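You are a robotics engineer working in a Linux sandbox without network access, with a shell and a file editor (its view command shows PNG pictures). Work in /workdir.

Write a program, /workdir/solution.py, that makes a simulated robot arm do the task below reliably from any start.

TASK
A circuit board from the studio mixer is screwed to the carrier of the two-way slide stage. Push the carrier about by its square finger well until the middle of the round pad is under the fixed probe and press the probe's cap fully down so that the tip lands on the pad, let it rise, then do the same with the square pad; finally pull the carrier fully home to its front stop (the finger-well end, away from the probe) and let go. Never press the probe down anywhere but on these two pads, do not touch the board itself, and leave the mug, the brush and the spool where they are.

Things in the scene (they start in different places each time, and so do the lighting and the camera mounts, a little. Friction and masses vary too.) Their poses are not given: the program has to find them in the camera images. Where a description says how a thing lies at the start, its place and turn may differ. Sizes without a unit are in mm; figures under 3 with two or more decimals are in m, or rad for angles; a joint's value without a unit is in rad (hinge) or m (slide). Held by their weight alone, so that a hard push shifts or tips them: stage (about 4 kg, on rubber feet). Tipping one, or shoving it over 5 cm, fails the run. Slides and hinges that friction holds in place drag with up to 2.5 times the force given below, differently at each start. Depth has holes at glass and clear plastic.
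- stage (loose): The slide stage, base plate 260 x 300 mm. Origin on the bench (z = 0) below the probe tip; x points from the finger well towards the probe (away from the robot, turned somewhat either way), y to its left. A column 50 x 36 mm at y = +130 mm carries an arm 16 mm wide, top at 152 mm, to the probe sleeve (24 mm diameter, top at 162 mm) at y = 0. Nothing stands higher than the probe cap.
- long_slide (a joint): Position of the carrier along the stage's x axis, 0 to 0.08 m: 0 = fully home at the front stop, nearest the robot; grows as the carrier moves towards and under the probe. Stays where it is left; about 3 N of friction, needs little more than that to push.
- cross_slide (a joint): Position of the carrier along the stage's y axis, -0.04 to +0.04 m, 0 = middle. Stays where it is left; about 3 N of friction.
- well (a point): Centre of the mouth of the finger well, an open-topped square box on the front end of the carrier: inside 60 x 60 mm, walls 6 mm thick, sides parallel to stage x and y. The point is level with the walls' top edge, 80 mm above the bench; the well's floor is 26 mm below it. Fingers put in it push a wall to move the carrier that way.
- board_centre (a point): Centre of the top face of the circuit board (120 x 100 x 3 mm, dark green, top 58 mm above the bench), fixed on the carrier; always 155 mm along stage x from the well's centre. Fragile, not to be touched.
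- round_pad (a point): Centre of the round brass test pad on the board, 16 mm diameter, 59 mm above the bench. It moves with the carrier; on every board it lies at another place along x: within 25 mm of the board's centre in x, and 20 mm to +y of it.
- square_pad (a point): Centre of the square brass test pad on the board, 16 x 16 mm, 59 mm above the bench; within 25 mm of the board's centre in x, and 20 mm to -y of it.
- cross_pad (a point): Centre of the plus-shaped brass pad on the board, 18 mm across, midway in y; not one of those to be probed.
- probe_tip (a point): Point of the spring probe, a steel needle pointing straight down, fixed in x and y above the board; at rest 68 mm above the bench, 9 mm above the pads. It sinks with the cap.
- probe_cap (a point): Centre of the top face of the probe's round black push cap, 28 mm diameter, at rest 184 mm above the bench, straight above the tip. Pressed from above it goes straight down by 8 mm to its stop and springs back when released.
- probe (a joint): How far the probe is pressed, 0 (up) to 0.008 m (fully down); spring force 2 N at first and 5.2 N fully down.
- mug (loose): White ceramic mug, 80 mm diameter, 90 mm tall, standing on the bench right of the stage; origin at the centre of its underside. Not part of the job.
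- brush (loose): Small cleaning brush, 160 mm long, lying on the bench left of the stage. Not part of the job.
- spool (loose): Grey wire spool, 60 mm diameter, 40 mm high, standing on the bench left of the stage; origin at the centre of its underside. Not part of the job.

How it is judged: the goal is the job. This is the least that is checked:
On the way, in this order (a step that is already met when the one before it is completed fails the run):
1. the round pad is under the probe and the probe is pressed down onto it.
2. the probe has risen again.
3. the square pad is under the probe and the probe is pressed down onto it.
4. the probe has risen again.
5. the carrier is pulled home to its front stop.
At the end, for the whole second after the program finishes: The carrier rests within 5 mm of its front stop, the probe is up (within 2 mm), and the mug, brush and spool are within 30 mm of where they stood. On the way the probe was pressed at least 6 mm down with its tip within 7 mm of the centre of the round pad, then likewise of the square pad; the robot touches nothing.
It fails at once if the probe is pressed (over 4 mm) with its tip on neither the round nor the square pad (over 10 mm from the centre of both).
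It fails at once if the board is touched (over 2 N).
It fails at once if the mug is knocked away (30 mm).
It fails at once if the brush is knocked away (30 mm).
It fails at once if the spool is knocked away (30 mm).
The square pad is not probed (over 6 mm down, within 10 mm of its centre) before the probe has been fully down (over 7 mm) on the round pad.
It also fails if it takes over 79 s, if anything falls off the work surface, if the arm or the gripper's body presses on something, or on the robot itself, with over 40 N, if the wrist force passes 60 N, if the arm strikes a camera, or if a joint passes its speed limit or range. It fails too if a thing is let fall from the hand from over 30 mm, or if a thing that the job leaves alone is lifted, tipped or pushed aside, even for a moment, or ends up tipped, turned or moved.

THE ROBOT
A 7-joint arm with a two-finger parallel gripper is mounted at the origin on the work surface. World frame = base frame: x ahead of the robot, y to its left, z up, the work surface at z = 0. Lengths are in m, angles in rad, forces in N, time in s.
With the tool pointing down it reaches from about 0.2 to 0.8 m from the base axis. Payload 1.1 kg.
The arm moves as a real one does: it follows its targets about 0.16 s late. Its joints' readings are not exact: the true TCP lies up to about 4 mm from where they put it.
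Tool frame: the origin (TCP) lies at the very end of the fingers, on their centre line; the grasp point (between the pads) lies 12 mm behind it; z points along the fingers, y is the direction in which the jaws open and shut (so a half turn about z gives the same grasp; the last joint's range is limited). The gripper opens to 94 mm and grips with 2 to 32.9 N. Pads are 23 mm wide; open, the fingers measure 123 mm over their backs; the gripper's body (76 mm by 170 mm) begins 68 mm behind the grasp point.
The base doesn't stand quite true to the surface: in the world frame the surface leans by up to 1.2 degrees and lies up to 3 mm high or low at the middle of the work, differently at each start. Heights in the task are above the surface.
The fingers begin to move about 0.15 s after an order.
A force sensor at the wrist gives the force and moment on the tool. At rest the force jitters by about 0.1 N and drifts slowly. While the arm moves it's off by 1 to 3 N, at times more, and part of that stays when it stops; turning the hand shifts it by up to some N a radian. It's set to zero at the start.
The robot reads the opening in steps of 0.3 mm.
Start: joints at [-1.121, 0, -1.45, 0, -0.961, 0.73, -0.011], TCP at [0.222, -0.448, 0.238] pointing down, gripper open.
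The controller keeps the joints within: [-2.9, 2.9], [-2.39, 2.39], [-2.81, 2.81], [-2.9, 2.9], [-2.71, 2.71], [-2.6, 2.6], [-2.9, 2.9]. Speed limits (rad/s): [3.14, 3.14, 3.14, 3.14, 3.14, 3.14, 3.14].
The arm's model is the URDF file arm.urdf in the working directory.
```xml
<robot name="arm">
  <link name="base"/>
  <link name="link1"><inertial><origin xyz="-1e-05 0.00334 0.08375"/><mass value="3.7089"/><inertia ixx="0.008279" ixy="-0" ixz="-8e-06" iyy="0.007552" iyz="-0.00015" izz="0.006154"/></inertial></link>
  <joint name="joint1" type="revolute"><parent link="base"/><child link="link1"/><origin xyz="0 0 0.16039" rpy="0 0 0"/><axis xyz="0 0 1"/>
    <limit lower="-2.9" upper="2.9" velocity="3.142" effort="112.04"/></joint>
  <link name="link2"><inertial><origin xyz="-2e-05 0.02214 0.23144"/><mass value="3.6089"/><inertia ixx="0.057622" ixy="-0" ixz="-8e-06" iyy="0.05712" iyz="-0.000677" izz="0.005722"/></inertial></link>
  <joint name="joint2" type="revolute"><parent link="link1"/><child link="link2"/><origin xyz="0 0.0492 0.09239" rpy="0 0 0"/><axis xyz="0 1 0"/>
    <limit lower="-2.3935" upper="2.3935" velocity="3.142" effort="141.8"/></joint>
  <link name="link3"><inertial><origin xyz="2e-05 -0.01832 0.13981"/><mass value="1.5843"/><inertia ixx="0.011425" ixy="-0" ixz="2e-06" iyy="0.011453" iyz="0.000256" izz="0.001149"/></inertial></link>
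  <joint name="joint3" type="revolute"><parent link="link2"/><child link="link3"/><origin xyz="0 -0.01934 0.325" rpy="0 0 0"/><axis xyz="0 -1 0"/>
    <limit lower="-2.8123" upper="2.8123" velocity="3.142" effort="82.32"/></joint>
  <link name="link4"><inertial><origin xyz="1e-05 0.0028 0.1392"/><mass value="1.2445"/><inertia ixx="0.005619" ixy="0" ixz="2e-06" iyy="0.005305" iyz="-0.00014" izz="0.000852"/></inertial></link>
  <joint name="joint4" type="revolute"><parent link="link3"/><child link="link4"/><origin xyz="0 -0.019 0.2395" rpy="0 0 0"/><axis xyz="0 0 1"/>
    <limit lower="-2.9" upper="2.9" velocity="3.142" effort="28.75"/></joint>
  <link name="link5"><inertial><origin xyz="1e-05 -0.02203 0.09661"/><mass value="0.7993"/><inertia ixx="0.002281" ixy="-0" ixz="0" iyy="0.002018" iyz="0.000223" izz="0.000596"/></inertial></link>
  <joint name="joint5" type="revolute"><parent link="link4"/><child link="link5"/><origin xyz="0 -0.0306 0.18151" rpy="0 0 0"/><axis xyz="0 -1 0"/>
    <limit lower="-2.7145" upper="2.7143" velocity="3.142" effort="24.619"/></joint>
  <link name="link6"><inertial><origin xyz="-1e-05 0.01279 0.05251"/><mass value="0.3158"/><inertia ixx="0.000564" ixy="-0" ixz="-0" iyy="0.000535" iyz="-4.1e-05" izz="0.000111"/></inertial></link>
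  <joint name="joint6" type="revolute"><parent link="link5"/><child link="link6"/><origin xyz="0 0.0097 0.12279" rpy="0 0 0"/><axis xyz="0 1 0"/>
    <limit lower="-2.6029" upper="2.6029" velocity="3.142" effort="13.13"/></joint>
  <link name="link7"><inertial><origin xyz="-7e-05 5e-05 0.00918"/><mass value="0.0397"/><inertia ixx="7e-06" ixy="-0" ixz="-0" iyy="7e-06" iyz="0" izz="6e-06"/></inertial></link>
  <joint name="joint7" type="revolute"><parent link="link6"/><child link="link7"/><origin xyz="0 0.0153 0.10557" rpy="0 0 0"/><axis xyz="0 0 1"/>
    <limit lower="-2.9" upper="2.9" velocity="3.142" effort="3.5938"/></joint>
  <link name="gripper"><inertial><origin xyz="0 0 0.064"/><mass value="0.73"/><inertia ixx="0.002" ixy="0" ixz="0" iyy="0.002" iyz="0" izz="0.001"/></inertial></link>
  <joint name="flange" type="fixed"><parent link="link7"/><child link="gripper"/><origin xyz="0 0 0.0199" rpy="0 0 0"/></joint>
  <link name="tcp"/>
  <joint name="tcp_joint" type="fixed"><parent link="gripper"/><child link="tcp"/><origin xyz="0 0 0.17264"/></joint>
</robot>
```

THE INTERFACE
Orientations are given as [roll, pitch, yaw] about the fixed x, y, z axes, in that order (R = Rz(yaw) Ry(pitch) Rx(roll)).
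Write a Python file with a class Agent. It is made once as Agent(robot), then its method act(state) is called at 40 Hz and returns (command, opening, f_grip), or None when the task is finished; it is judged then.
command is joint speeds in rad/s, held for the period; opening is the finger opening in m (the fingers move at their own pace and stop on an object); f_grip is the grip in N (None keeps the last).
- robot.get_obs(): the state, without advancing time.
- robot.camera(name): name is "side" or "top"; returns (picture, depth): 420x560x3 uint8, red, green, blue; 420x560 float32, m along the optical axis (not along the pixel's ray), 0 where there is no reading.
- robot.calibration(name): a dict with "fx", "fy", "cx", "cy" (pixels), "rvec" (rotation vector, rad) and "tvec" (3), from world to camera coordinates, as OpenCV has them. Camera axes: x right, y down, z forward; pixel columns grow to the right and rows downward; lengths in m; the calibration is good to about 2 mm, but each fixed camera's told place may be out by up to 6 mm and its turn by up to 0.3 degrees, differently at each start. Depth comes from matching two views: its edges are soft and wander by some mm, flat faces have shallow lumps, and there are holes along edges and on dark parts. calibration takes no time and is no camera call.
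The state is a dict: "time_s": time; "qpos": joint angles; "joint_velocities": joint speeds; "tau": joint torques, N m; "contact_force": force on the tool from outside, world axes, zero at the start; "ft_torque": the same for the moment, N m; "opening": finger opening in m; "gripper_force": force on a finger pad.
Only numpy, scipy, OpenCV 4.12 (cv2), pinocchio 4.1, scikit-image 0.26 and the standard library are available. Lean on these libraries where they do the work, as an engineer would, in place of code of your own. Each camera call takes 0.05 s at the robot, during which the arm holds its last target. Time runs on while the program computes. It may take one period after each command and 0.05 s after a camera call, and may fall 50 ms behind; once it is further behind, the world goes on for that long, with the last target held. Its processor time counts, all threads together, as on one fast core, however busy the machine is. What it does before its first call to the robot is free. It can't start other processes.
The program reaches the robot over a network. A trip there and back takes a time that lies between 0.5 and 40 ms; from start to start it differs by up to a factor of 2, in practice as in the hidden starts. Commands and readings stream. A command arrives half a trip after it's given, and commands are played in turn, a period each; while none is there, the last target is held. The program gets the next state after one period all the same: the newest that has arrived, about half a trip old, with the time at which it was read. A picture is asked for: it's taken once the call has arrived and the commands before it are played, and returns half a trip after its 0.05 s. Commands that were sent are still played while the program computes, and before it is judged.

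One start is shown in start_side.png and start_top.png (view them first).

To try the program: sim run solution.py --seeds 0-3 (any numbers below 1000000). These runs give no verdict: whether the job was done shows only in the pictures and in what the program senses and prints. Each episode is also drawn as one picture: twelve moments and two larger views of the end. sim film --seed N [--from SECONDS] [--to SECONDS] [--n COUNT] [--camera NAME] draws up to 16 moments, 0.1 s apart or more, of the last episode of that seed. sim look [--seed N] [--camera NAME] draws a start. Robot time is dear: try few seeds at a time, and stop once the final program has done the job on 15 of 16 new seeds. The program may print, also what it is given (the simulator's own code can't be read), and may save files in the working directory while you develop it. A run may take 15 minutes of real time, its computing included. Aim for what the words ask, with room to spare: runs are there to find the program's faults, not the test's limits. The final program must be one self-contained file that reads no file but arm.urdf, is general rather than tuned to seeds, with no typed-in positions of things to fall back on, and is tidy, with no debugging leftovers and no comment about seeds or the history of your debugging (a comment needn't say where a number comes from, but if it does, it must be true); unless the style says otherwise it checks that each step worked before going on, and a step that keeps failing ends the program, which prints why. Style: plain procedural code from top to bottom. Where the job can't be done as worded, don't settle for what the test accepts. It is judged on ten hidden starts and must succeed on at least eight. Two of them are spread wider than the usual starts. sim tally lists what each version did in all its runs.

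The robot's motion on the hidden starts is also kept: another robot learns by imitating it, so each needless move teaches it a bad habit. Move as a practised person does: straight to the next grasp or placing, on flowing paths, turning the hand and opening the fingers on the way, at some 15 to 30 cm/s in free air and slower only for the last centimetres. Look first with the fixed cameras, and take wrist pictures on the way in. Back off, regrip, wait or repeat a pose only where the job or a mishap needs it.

View /workdir/start_side.png

View /workdir/start_top.png

```bash
cd /workdir; ls -la; sim --help; sim run --help; sim look --help; nproc; python -V
```

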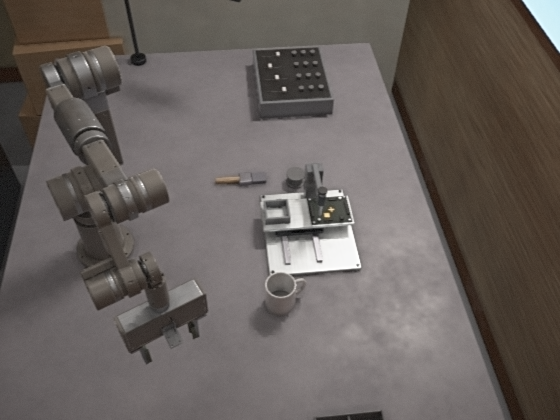

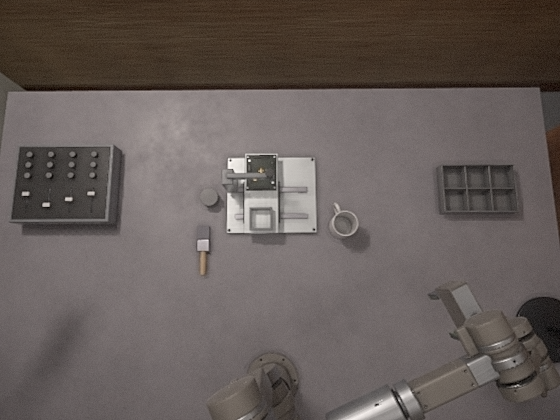

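```text
total 612
drwxr-xr-x  3 agent agent   4096 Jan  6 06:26 .
drwxr-xr-x 23 root  root    4096 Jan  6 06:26 ..
-rw-r--r--  1 agent agent   3451 Jan  1  1970 arm.urdf
drwxr-xr-x  2 agent agent   4096 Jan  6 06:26 pics
-rw-r--r--  1 agent agent 289671 Jan  1  1970 start_side.png
-rw-r--r--  1 agent agent 317288 Jan  1  1970 start_top.png
usage: sim [-h] {run,look,film,tally} ...

positional arguments:
  {run,look,film,tally}

options:
  -h, --help            show this help message and exit
usage: sim run [-h] [--seeds SEEDS] [--film] program

positional arguments:
  program

options:
  -h, --help     show this help message and exit
  --seeds SEEDS
  --film
usage: sim look [-h] [--seed SEED] [--camera CAMERA]

options:
  -h, --help       show this help message and exit
  --seed SEED
  --camera CAMERA
4
Python 3.13.15
```

```bash
cd /workdir; mkdir -p data; cat > cap.py <<'E'
import numpy as np, pickle, os, glob
class Agent:
    def __init__(s, robot):
        s.r=robot
    def act(s, st):
        d={'st':st}
        for n in ('side','top'):
            d[n]=[s.r.camera(n) for _ in range(4)]
            d[n+'_cal']=s.r.calibration(n)
        k=len(glob.glob('/workdir/data/cap*.pkl'))
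        import time
        name='/workdir/data/cap_%d.pkl'%(int(abs(d['top_cal']['tvec'][0])*1e7))
        pickle.dump(d,open(name,'wb'))
        print(name, d['side_cal'], d['top_cal'], st, s.r.get_obs()['time_s'])
        return None
E
sim run cap.py --seeds 0-5; ls data pics; sim tally
```

```text
seed 0: ran (1.73 s)
  peaks (forces smoothed over 0.04 s; joint_speed as a share of its limit): {'wrist_N': 0.02, 'joint_speed': 0.0}
  printed:
    /workdir/data/cap_272606.pkl {'fx': 573.7753098121055, 'fy': 573.7753098121055, 'cx': 279.07338314087116, 'cy': 212.57669545972692, 'rvec': array([ 2.42046928, -0.19068054,  0.07430764]), 'tvec': array([-0.51774833,  0.12422888,  1.61998902])} {'fx': 377.0283957550518, 'fy': 377.0283957550518, 'cx': 279.8982017909299, 'cy': 208.19341415284785, 'rvec': array([ 2.11676001, -2.13403181,  0.17834204]), 'tvec': array([-0.02726064,  0.53516709,  1.1797355 ])} {'time_s': 0.0, 'qpos': array([-1.12150085e+00,  9.70576028e-04, -1.45151898e+00,  9.73850115e-05,
           -9.61323843e-01,  7.29593200e-01, -1.04903864e-02]), 'joint_velocities': array([-2.07706406e-03, -8.76008192e-04, -1.52181334e-03,  8.27050069e-05,
            7.64486141e-04,  3.15687944e-03,  5.71628648e-04]), 'tau': array([-1.08246082e-01, -1.54903558e+01,  1.58031580e+01, -4.60938768e-01,
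            1.37404378e+00, -1.49417622e-02,  1.47044480e-02]), 'contact_force': array([0., 0., 0.]), 'ft_torque': array([-0.00150987, -0.00097664, -0.00227108]), 'gripper_force': 0.0, 'opening': 0.09387} 0.4333
seed 1: ran (1.72 s)
  peaks (forces smoothed over 0.04 s; joint_speed as a share of its limit): {'wrist_N': 0.01, 'joint_speed': 0.0}
  printed:
    /workdir/data/cap_51166.pkl {'fx': 573.7753098121055, 'fy': 573.7753098121055, 'cx': 279.07338314087116, 'cy': 212.57669545972692, 'rvec': array([ 2.43821858, -0.24319138,  0.03939473]), 'tvec': array([-0.51022091,  0.1521177 ,  1.62702305])} {'fx': 377.0283957550518, 'fy': 377.0283957550518, 'cx': 279.8982017909299, 'cy': 208.19341415284785, 'rvec': array([ 2.11135406, -2.15436418,  0.17851985]), 'tvec': array([-0.00511662,  0.5326922 ,  1.20438995])} {'time_s': 0.0, 'qpos': array([-1.12150930e+00,  9.78943171e-04, -1.45152816e+00,  7.76087293e-05,
           -9.61322069e-01,  7.29607246e-01, -1.05020947e-02]), 'joint_velocities': array([-0.00213297, -0.00015343,  0.00158203,  0.00175926,  0.00157798,
            0.00113173,  0.0002512 ]), 'tau': array([ 2.20886338e-01, -2.02208281e+01,  1.58050034e+01, -3.78148314e-01,
            1.37722274e+00,  7.06145998e-04,  1.42397881e-02]), 'contact_force': array([0., 0., 0.]), 'ft_torque': array([ 0.00224112, -0.00512759,  0.00151705]), 'gripper_force': 0.0, 'opening': 0.09387} 0.425
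seed 2: ran (1.72 s)
  peaks (forces smoothed over 0.04 s; joint_speed as a share of its limit): {'wrist_N': 0.02, 'joint_speed': 0.0}
  printed:
    /workdir/data/cap_396573.pkl {'fx': 573.7753098121055, 'fy': 573.7753098121055, 'cx': 279.07338314087116, 'cy': 212.57669545972692, 'rvec': array([ 2.44082041, -0.20827738,  0.09024367]), 'tvec': array([-0.53311687,  0.12217658,  1.62829965])} {'fx': 377.0283957550518, 'fy': 377.0283957550518, 'cx': 279.8982017909299, 'cy': 208.19341415284785, 'rvec': array([ 2.14731778, -2.11407146,  0.20962567]), 'tvec': array([-0.03965737,  0.53673681,  1.19927695])} {'time_s': 0.0, 'qpos': array([-1.12148262e+00,  9.75967674e-04, -1.45152281e+00,  9.99957422e-05,
           -9.61330404e-01,  7.29615154e-01, -1.04987581e-02]), 'joint_velocities': array([ 0.00130617,  0.00065403,  0.00077476, -0.00202194,  0.00210689,
            0.00183593,  0.00078522]), 'tau': array([-1.84760986e-01, -2.01068234e+01,  1.57864799e+01, -4.76105070e-01,
            1.38110625e+00, -1.50843373e-02, -2.43442976e-03]), 'contact_force': array([0., 0., 0.]), 'ft_torque': array([ 0.00056442,  0.00294461, -0.00160375]), 'gripper_force': 0.0, 'opening': 0.09387} 0.425
seed 3: ran (1.72 s)
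  peaks (forces smoothed over 0.04 s; joint_speed as a share of its limit): {'wrist_N': 0.01, 'joint_speed': 0.0}
  printed:
    /workdir/data/cap_156906.pkl {'fx': 573.7753098121055, 'fy': 573.7753098121055, 'cx': 279.07338314087116, 'cy': 212.57669545972692, 'rvec': array([ 2.43435382, -0.19584944,  0.10764147]), 'tvec': array([-0.50876059,  0.11582662,  1.59200969])} {'fx': 377.0283957550518, 'fy': 377.0283957550518, 'cx': 279.8982017909299, 'cy': 208.19341415284785, 'rvec': array([ 2.14992983, -2.1024357 ,  0.16619174]), 'tvec': array([-0.01569067,  0.51177319,  1.20434234])} {'time_s': 0.0, 'qpos': array([-1.12148264e+00,  9.84797475e-04, -1.45152125e+00,  1.06689085e-04,
           -9.61313162e-01,  7.29597557e-01, -1.04967900e-02]), 'joint_velocities': array([ 2.55753633e-04,  1.12589039e-03, -2.97083937e-04, -1.12956802e-03,
           -1.34776965e-04, -1.68838473e-03,  4.03270360e-05]), 'tau': array([-3.08139642e-01, -2.04865775e+01,  2.05357570e+01, -5.27525056e-01,
            1.33994631e+00,  1.95638862e-02,  1.79085379e-02]), 'contact_force': array([0., 0., 0.]), 'ft_torque': array([-0.00149156, -0.00207354, -0.00317081]), 'gripper_force': 0.0, 'opening': 0.09387} 0.425
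seed 4: ran (1.72 s)
  peaks (forces smoothed over 0.04 s; joint_speed as a share of its limit): {'wrist_N': 0.02, 'joint_speed': 0.0}
  printed:
    /workdir/data/cap_161631.pkl {'fx': 573.7753098121055, 'fy': 573.7753098121055, 'cx': 279.07338314087116, 'cy': 212.57669545972692, 'rvec': array([ 2.44553709, -0.15337327,  0.03917776]), 'tvec': array([-0.49248965,  0.11346529,  1.66817715])} {'fx': 377.0283957550518, 'fy': 377.0283957550518, 'cx': 279.8982017909299, 'cy': 208.19341415284785, 'rvec': array([ 2.1365396 , -2.11361673,  0.17422149]), 'tvec': array([-0.01616313,  0.53587932,  1.20765144])} {'time_s': 0.0, 'qpos': array([-1.12150608e+00,  9.82144075e-04, -1.45152659e+00,  8.99686621e-05,
           -9.61320616e-01,  7.29600692e-01, -1.05100159e-02]), 'joint_velocities': array([-6.90799466e-04, -9.86185983e-04, -3.68271294e-04,  5.94124917e-04,
            6.12809516e-04,  9.29764772e-05, -4.75015248e-05]), 'tau': array([ 1.83281979e-01, -2.03647584e+01,  1.57802628e+01, -4.05235082e-01,
            1.34720517e+00,  2.31793857e-02, -6.50515981e-03]), 'contact_force': array([0., 0., 0.]), 'ft_torque': array([ 0.00588952, -0.0042301 ,  0.00632467]), 'gripper_force': 0.0, 'opening': 0.09387} 0.425
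seed 5: ran (1.72 s)
  peaks (forces smoothed over 0.04 s; joint_speed as a share of its limit): {'wrist_N': 0.01, 'joint_speed': 0.0}
  printed:
    /workdir/data/cap_209108.pkl {'fx': 573.7753098121055, 'fy': 573.7753098121055, 'cx': 279.07338314087116, 'cy': 212.57669545972692, 'rvec': array([ 2.40942837, -0.2412117 ,  0.06285797]), 'tvec': array([-0.50274526,  0.16134253,  1.62425456])} {'fx': 377.0283957550518, 'fy': 377.0283957550518, 'cx': 279.8982017909299, 'cy': 208.19341415284785, 'rvec': array([ 2.11476746, -2.14908305,  0.1845191 ]), 'tvec': array([-0.02091089,  0.52439857,  1.19160927])} {'time_s': 0.0, 'qpos': array([-1.12148923e+00,  9.66132866e-04, -1.45151414e+00,  8.78130602e-05,
           -9.61320867e-01,  7.29601765e-01, -1.05120259e-02]), 'joint_velocities': array([-0.0009187 , -0.00185289,  0.0003137 , -0.00043332,  0.00114016,
           -0.00222025, -0.00103022]), 'tau': array([ -0.15196222, -19.99721504,  20.54625994,  -0.49093559,
             1.38437231,  -0.0229838 ,   0.02118521]), 'contact_force': array([0., 0., 0.]), 'ft_torque': array([-0.00049773,  0.00133227,  0.00213564]), 'gripper_force': 0.0, 'opening': 0.09387} 0.425
6 run
data:
cap_156906.pkl
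cap_161631.pkl
cap_209108.pkl
cap_272606.pkl
cap_396573.pkl
cap_51166.pkl

pics:
version 1, cap.py: 6 runs, on seeds 0-5; peak wrist force 0 N, highest fall 0 mm, largest shift of a thing to be left alone 0 mm
The program as it stands hasn't run.
```

```bash
cd /workdir; cd data; i=0; for k in 272606 51166 396573 156906 161631 209108; do mv cap_$k.pkl s$i.pkl; i=$((i+1)); done; cd ..
cat > view.py <<'E'
import numpy as np,cv2,pickle
def proj(c,P):
    R=cv2.Rodrigues(c['rvec'])[0];p=np.atleast_2d(P)@R.T+c['tvec']
    return np.c_[p[:,0]/p[:,2]*c['fx']+c['cx'],p[:,1]/p[:,2]*c['fy']+c['cy']]
def cloud(c,D):
    R=cv2.Rodrigues(c['rvec'])[0];v,u=np.indices(D.shape)
    p=np.stack([(u-c['cx'])/c['fx']*D,(v-c['cy'])/c['fy']*D,D],-1)
    return (p-c['tvec'])@R
if __name__=='__main__':
  for n in ('top','side'):
    T=[];H=[]
    for i in range(6):
        d=pickle.load(open(f'data/s{i}.pkl','rb'));c=d[n+'_cal']
        R=cv2.Rodrigues(c['rvec'])[0];print(n,-R.T@c['tvec'])
        im=np.mean([x[0] for x in d[n]],0).astype(np.uint8);D=d[n][0][1]
        u,v=proj(c,[0.57,0,0.05])[0].astype(int)
        s=np.s_[v-70:v+70,u-70:u+70]
        T.append(cv2.resize(im[s][...,::-1],None,fx=4,fy=4,interpolation=cv2.INTER_CUBIC))
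        z=cloud(c,D)[...,2];h=cv2.applyColorMap(np.clip((z+.01)/.2*255,0,255).astype(np.uint8),cv2.COLORMAP_TURBO);h[D==0]=0
        H.append(cv2.resize(h[s],None,fx=4,fy=4,interpolation=0))
    cv2.imwrite(f'pics/{n}.png',np.vstack([np.hstack(T[:3]),np.hstack(T[3:])]))
    cv2.imwrite(f'pics/{n}_h.png',np.vstack([np.hstack(H[:3]),np.hstack(H[3:])]))
E
python view.py
```

View /workdir/pics/top.png

View /workdir/pics/side.png

View /workdir/pics/top_h.png

View /workdir/pics/side_h.png

```text
top [ 0.32003769 -0.04129536  1.25490772]
top [ 0.32322166 -0.01535477  1.2765713 ]
top [ 0.30903046 -0.01753262  1.27754339]
top [ 0.30121832 -0.02394467  1.2732999 ]
top [ 0.31819554 -0.02533995  1.2821698 ]
top [ 0.31251889 -0.02663366  1.26371926]
side [ 0.35599973 -1.03725118  1.30584638]
side [ 0.37715519 -1.00686495  1.33215844]
side [ 0.34666433 -1.02302804  1.33556652]
side [ 0.30909471 -1.00633702  1.30326293]
side [ 0.3865893  -1.0307111   1.35145062]
side [ 0.33863032 -1.03440869  1.31617448]
```

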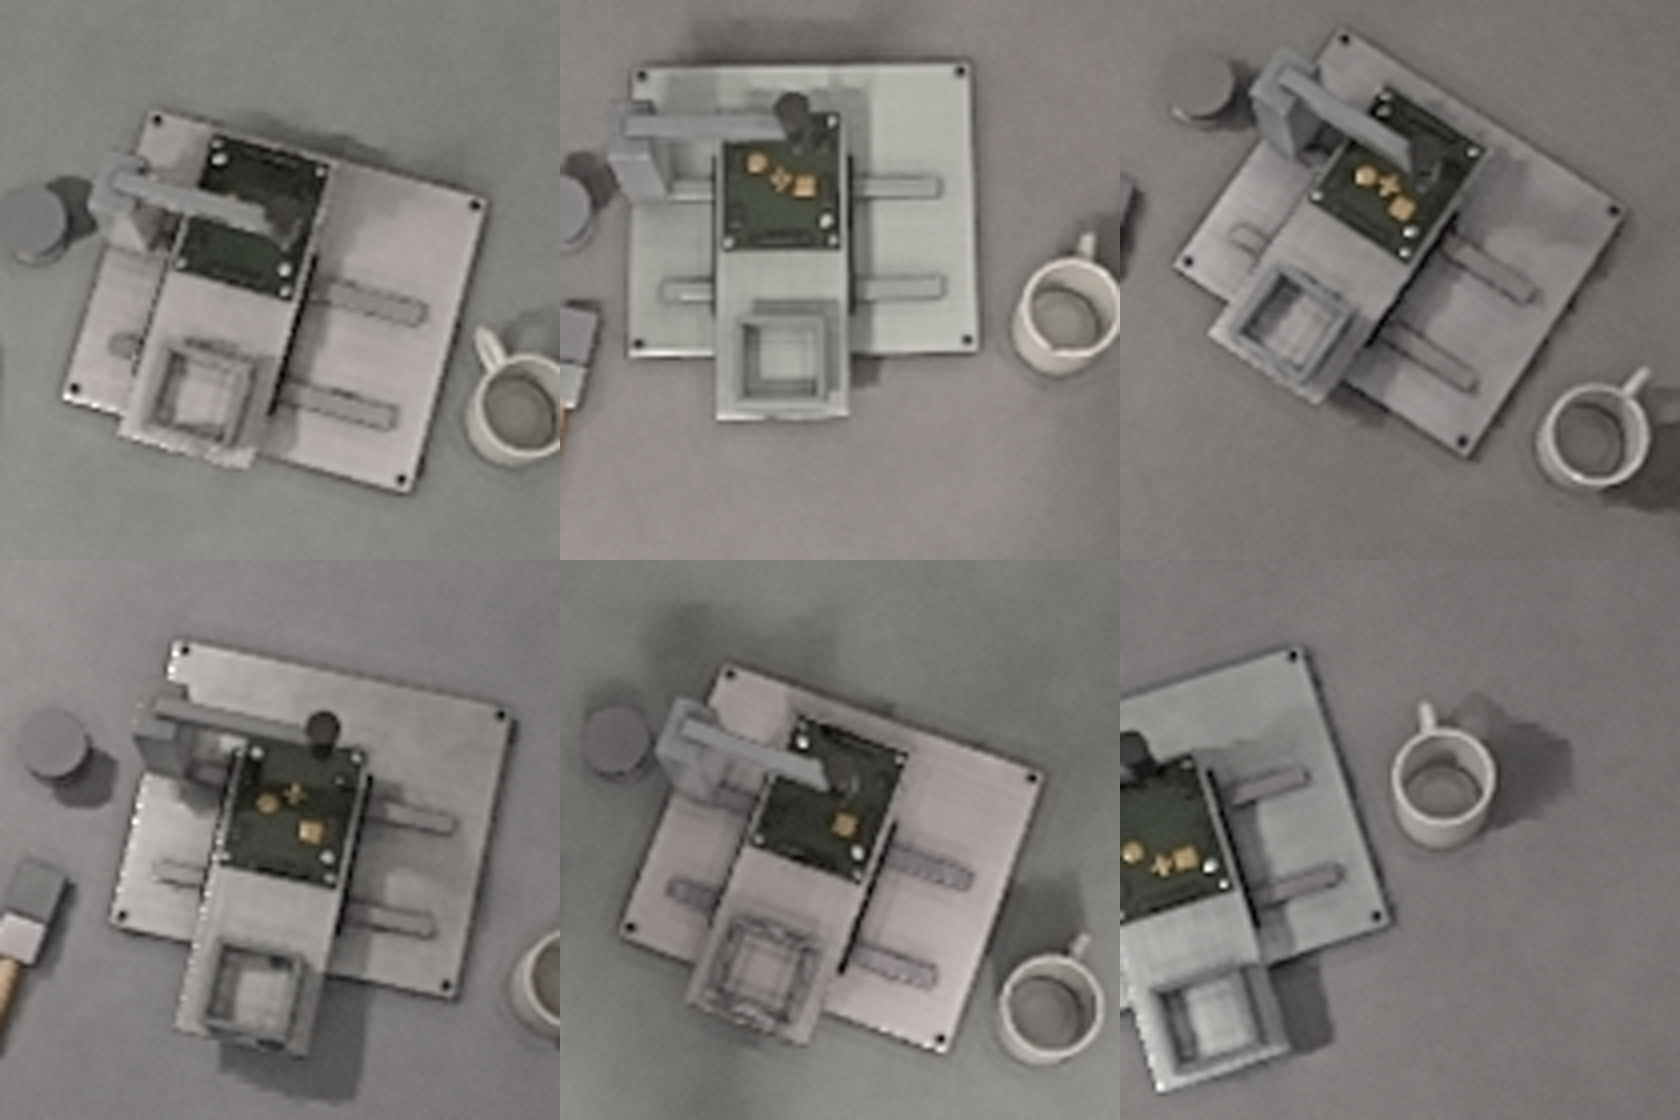

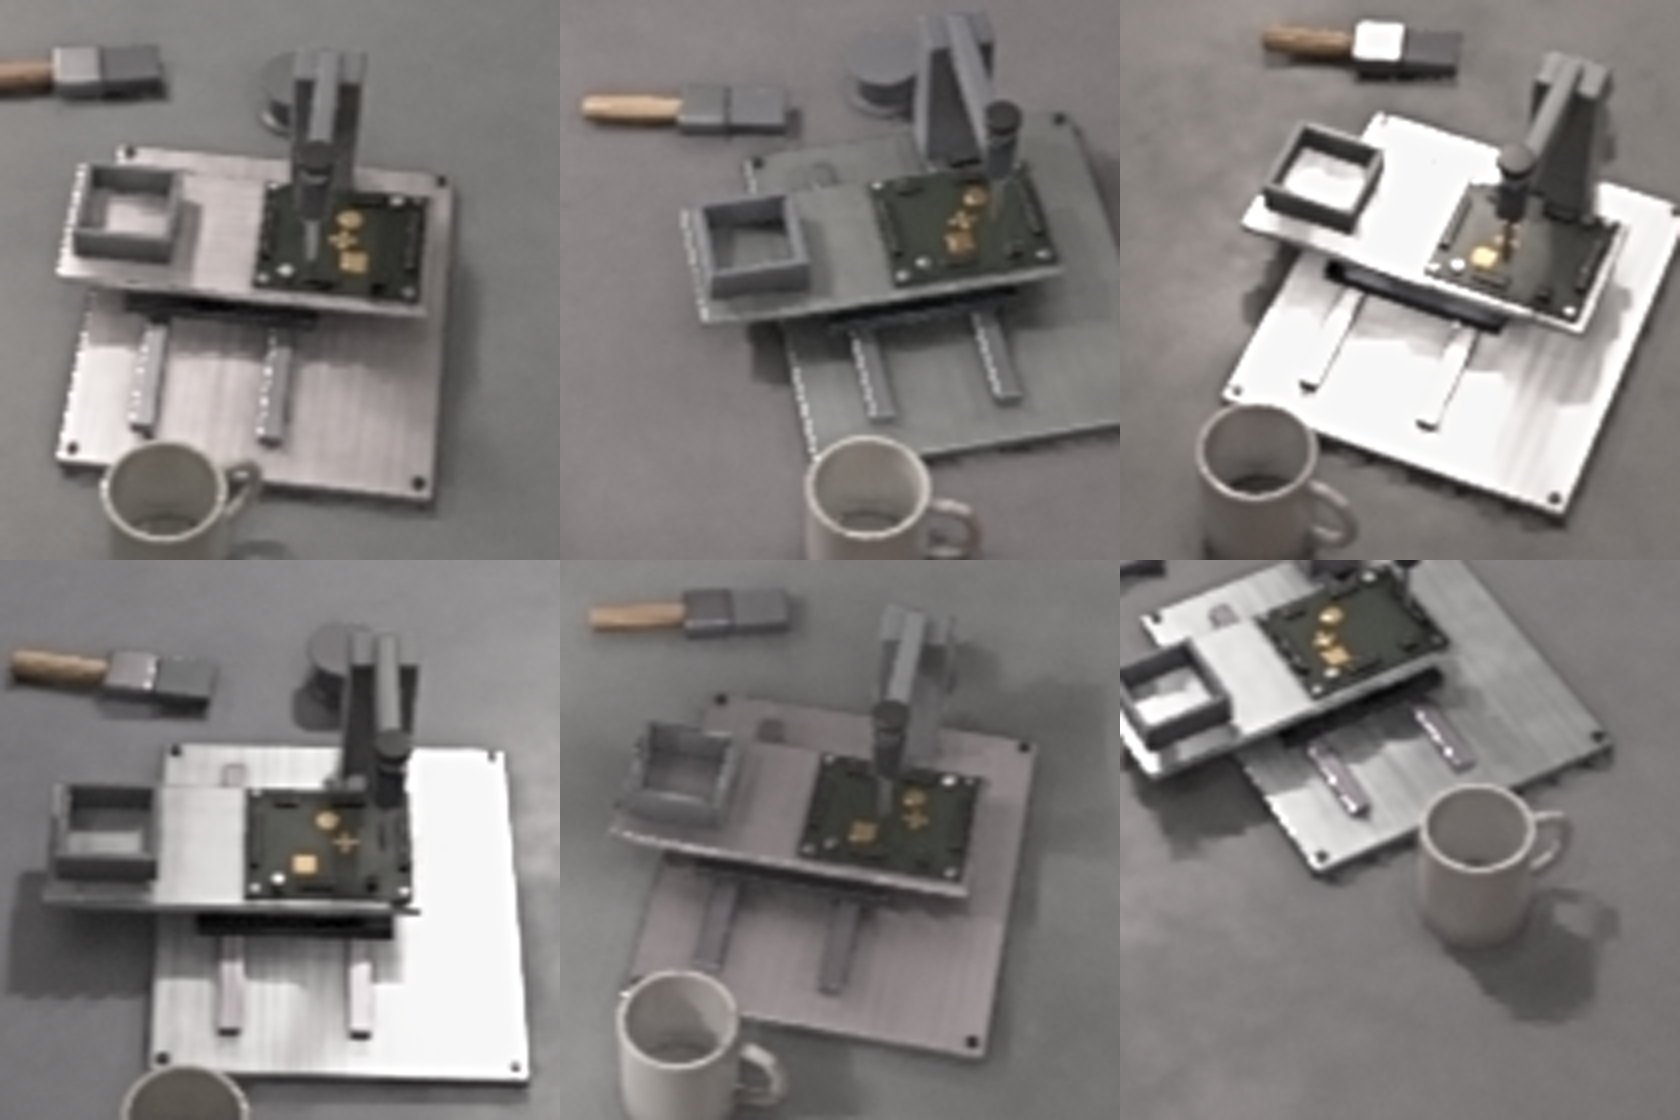

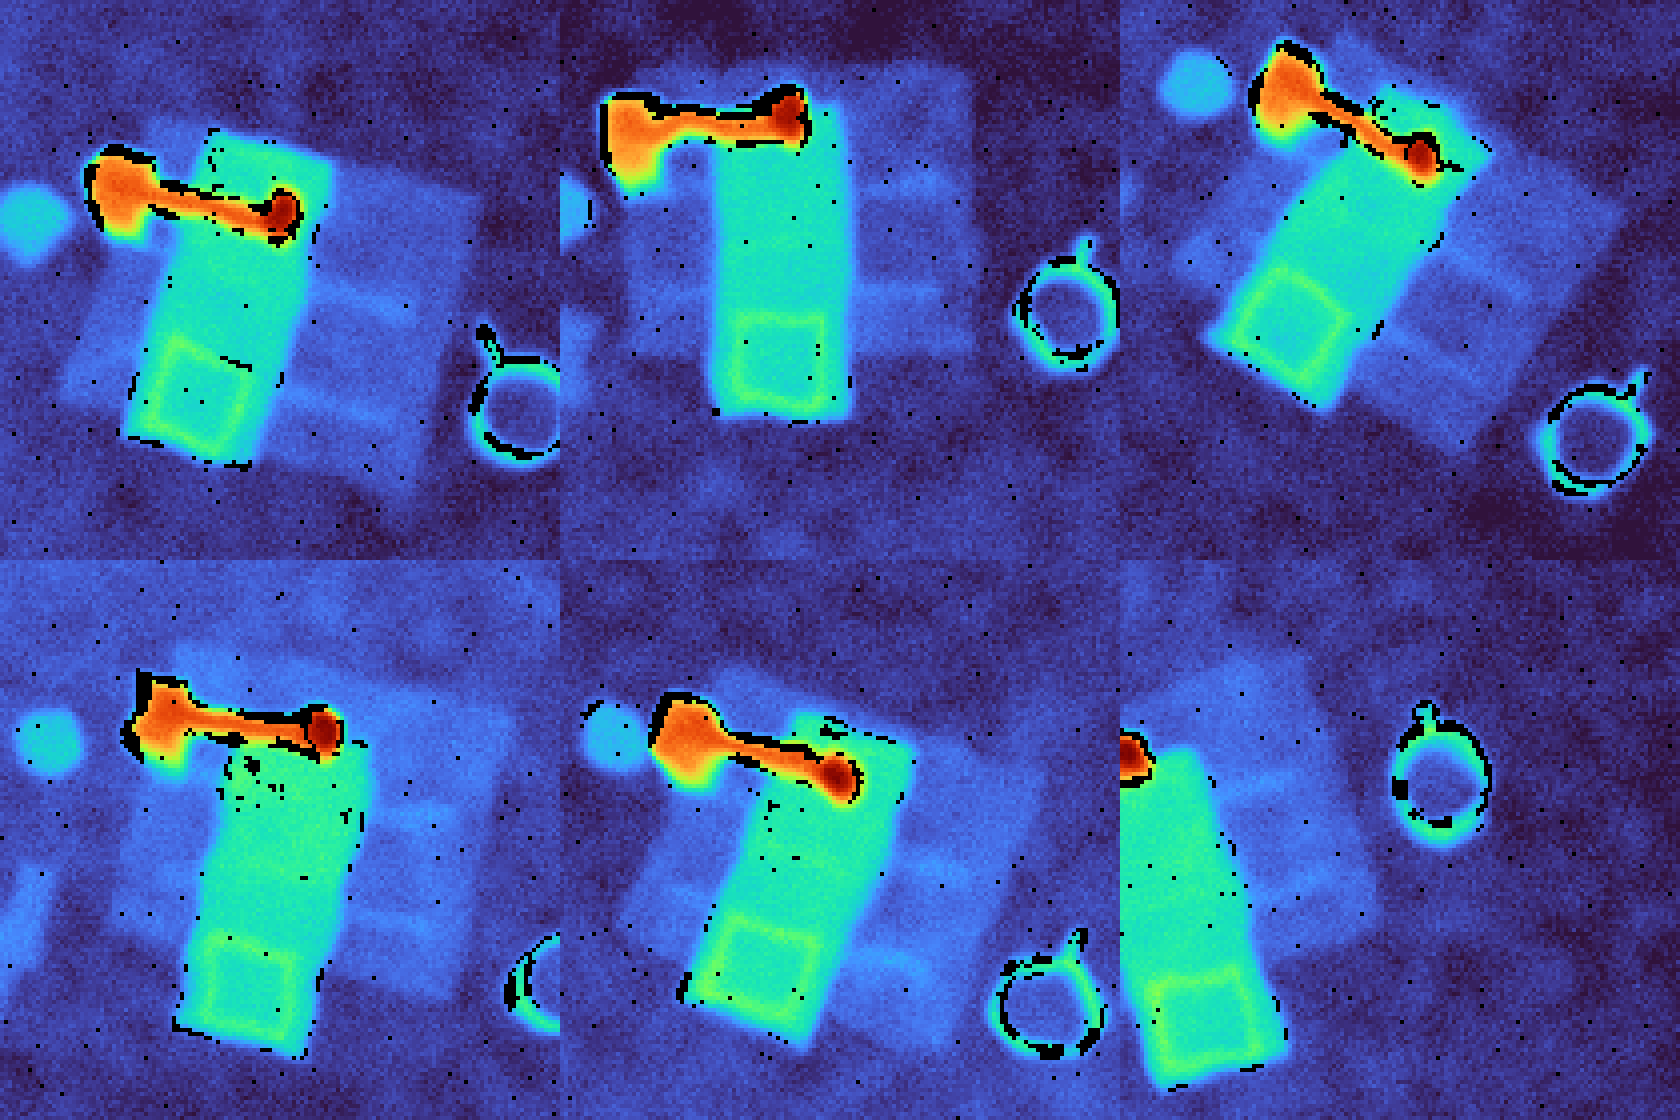

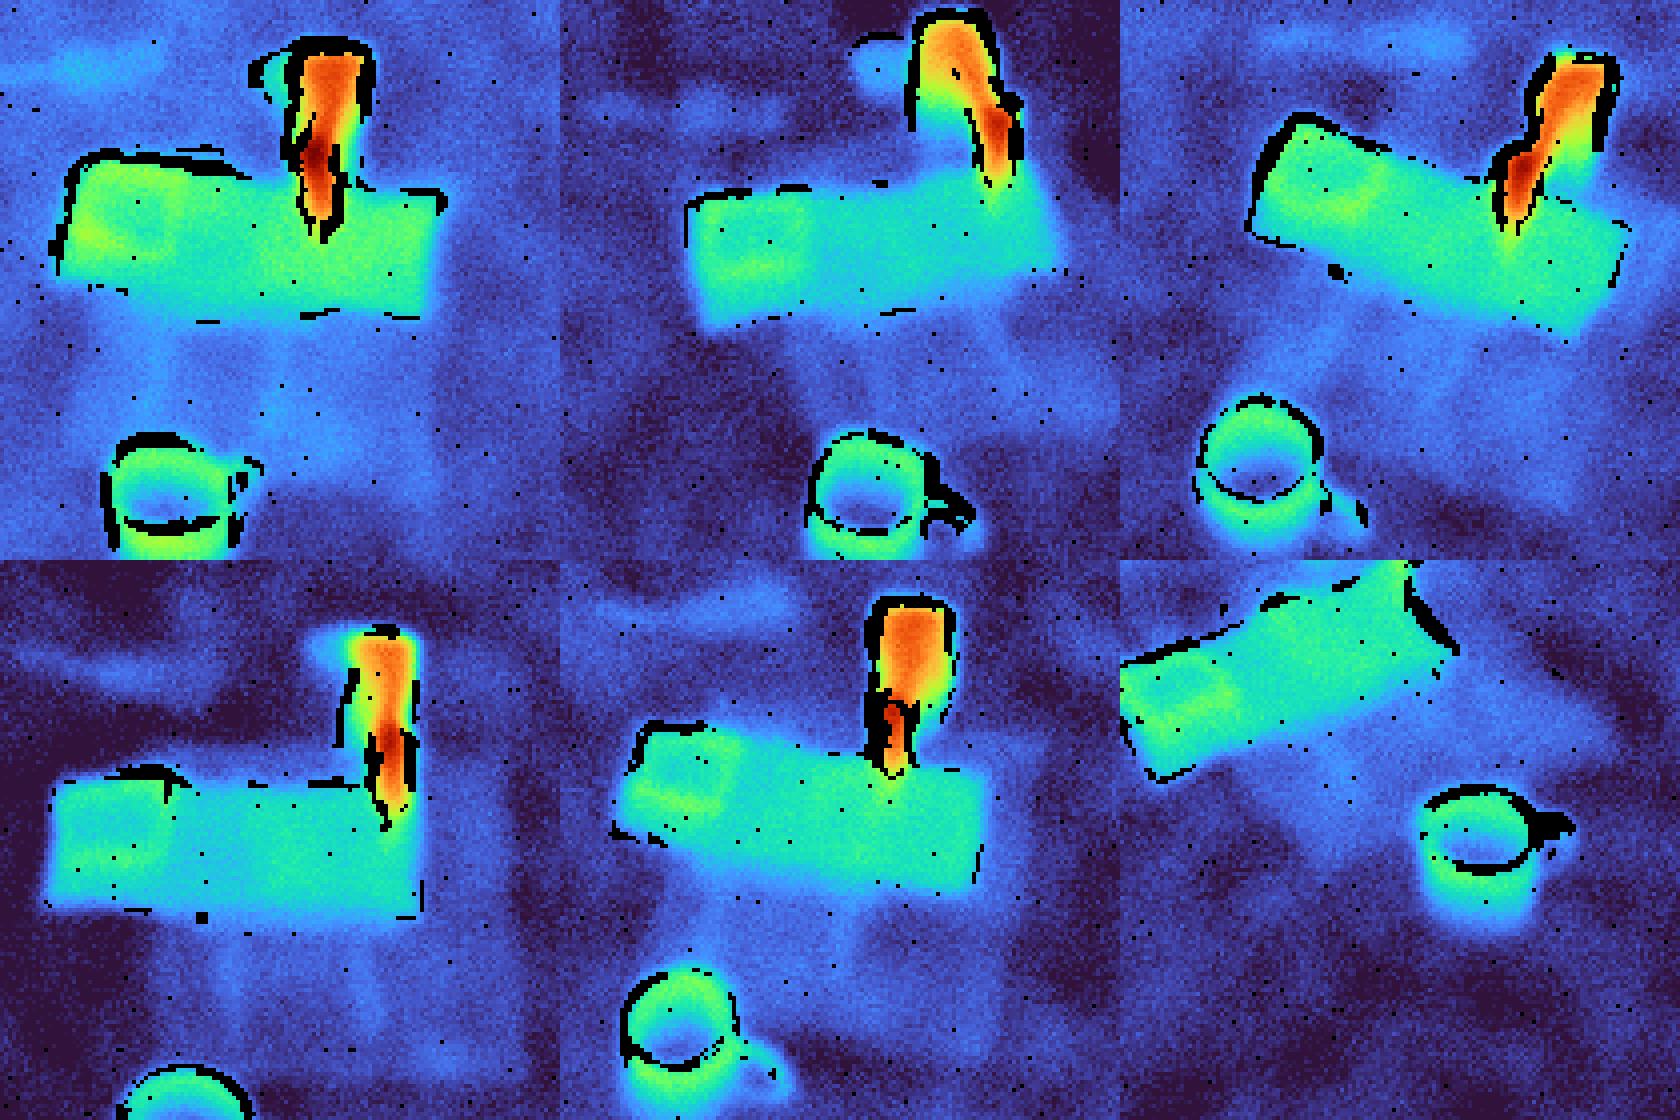

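```bash
cd /workdir; cat > g.py <<'E'
from view import *
d=pickle.load(open('data/s0.pkl','rb'));d2=pickle.load(open('data/s3.pkl','rb'))
o=[]
for dd in (d,d2):
  r=[]
  for n in ('side','top'):
    c=dd[n+'_cal'];im=np.mean([x[0] for x in dd[n]],0).astype(np.uint8)
    u,v=proj(c,[0.222,-.448,0.3])[0].astype(int);v=min(v,350);u=min(u,490)
    r.append(cv2.resize(im[v-70:v+70,u-70:u+70,::-1],None,fx=5,fy=5,interpolation=cv2.INTER_CUBIC))
  o.append(np.hstack(r))
cv2.imwrite('pics/g.png',np.vstack(o))
for n in ('top','side'):
  print(n,[np.std(d[n][0][0].astype(float)-d[n][1][0]), np.median(abs(d[n][0][1]-d[n][1][1]))])
E
python g.py; sim film --help; sim look --seed 0 --camera foo
```

View /workdir/pics/g.png

```text
top [np.float64(3.840906265586939), np.float32(0.0031142235)]
side [np.float64(2.318973071214751), np.float32(0.0052297115)]
usage: sim film [-h] [--seed SEED] [--from START] [--to STOP] [--n N]
                [--camera CAMERA]

options:
  -h, --help       show this help message and exit
  --seed SEED
  --from START
  --to STOP
  --n N
  --camera CAMERA
refused: cameras: side, top
```

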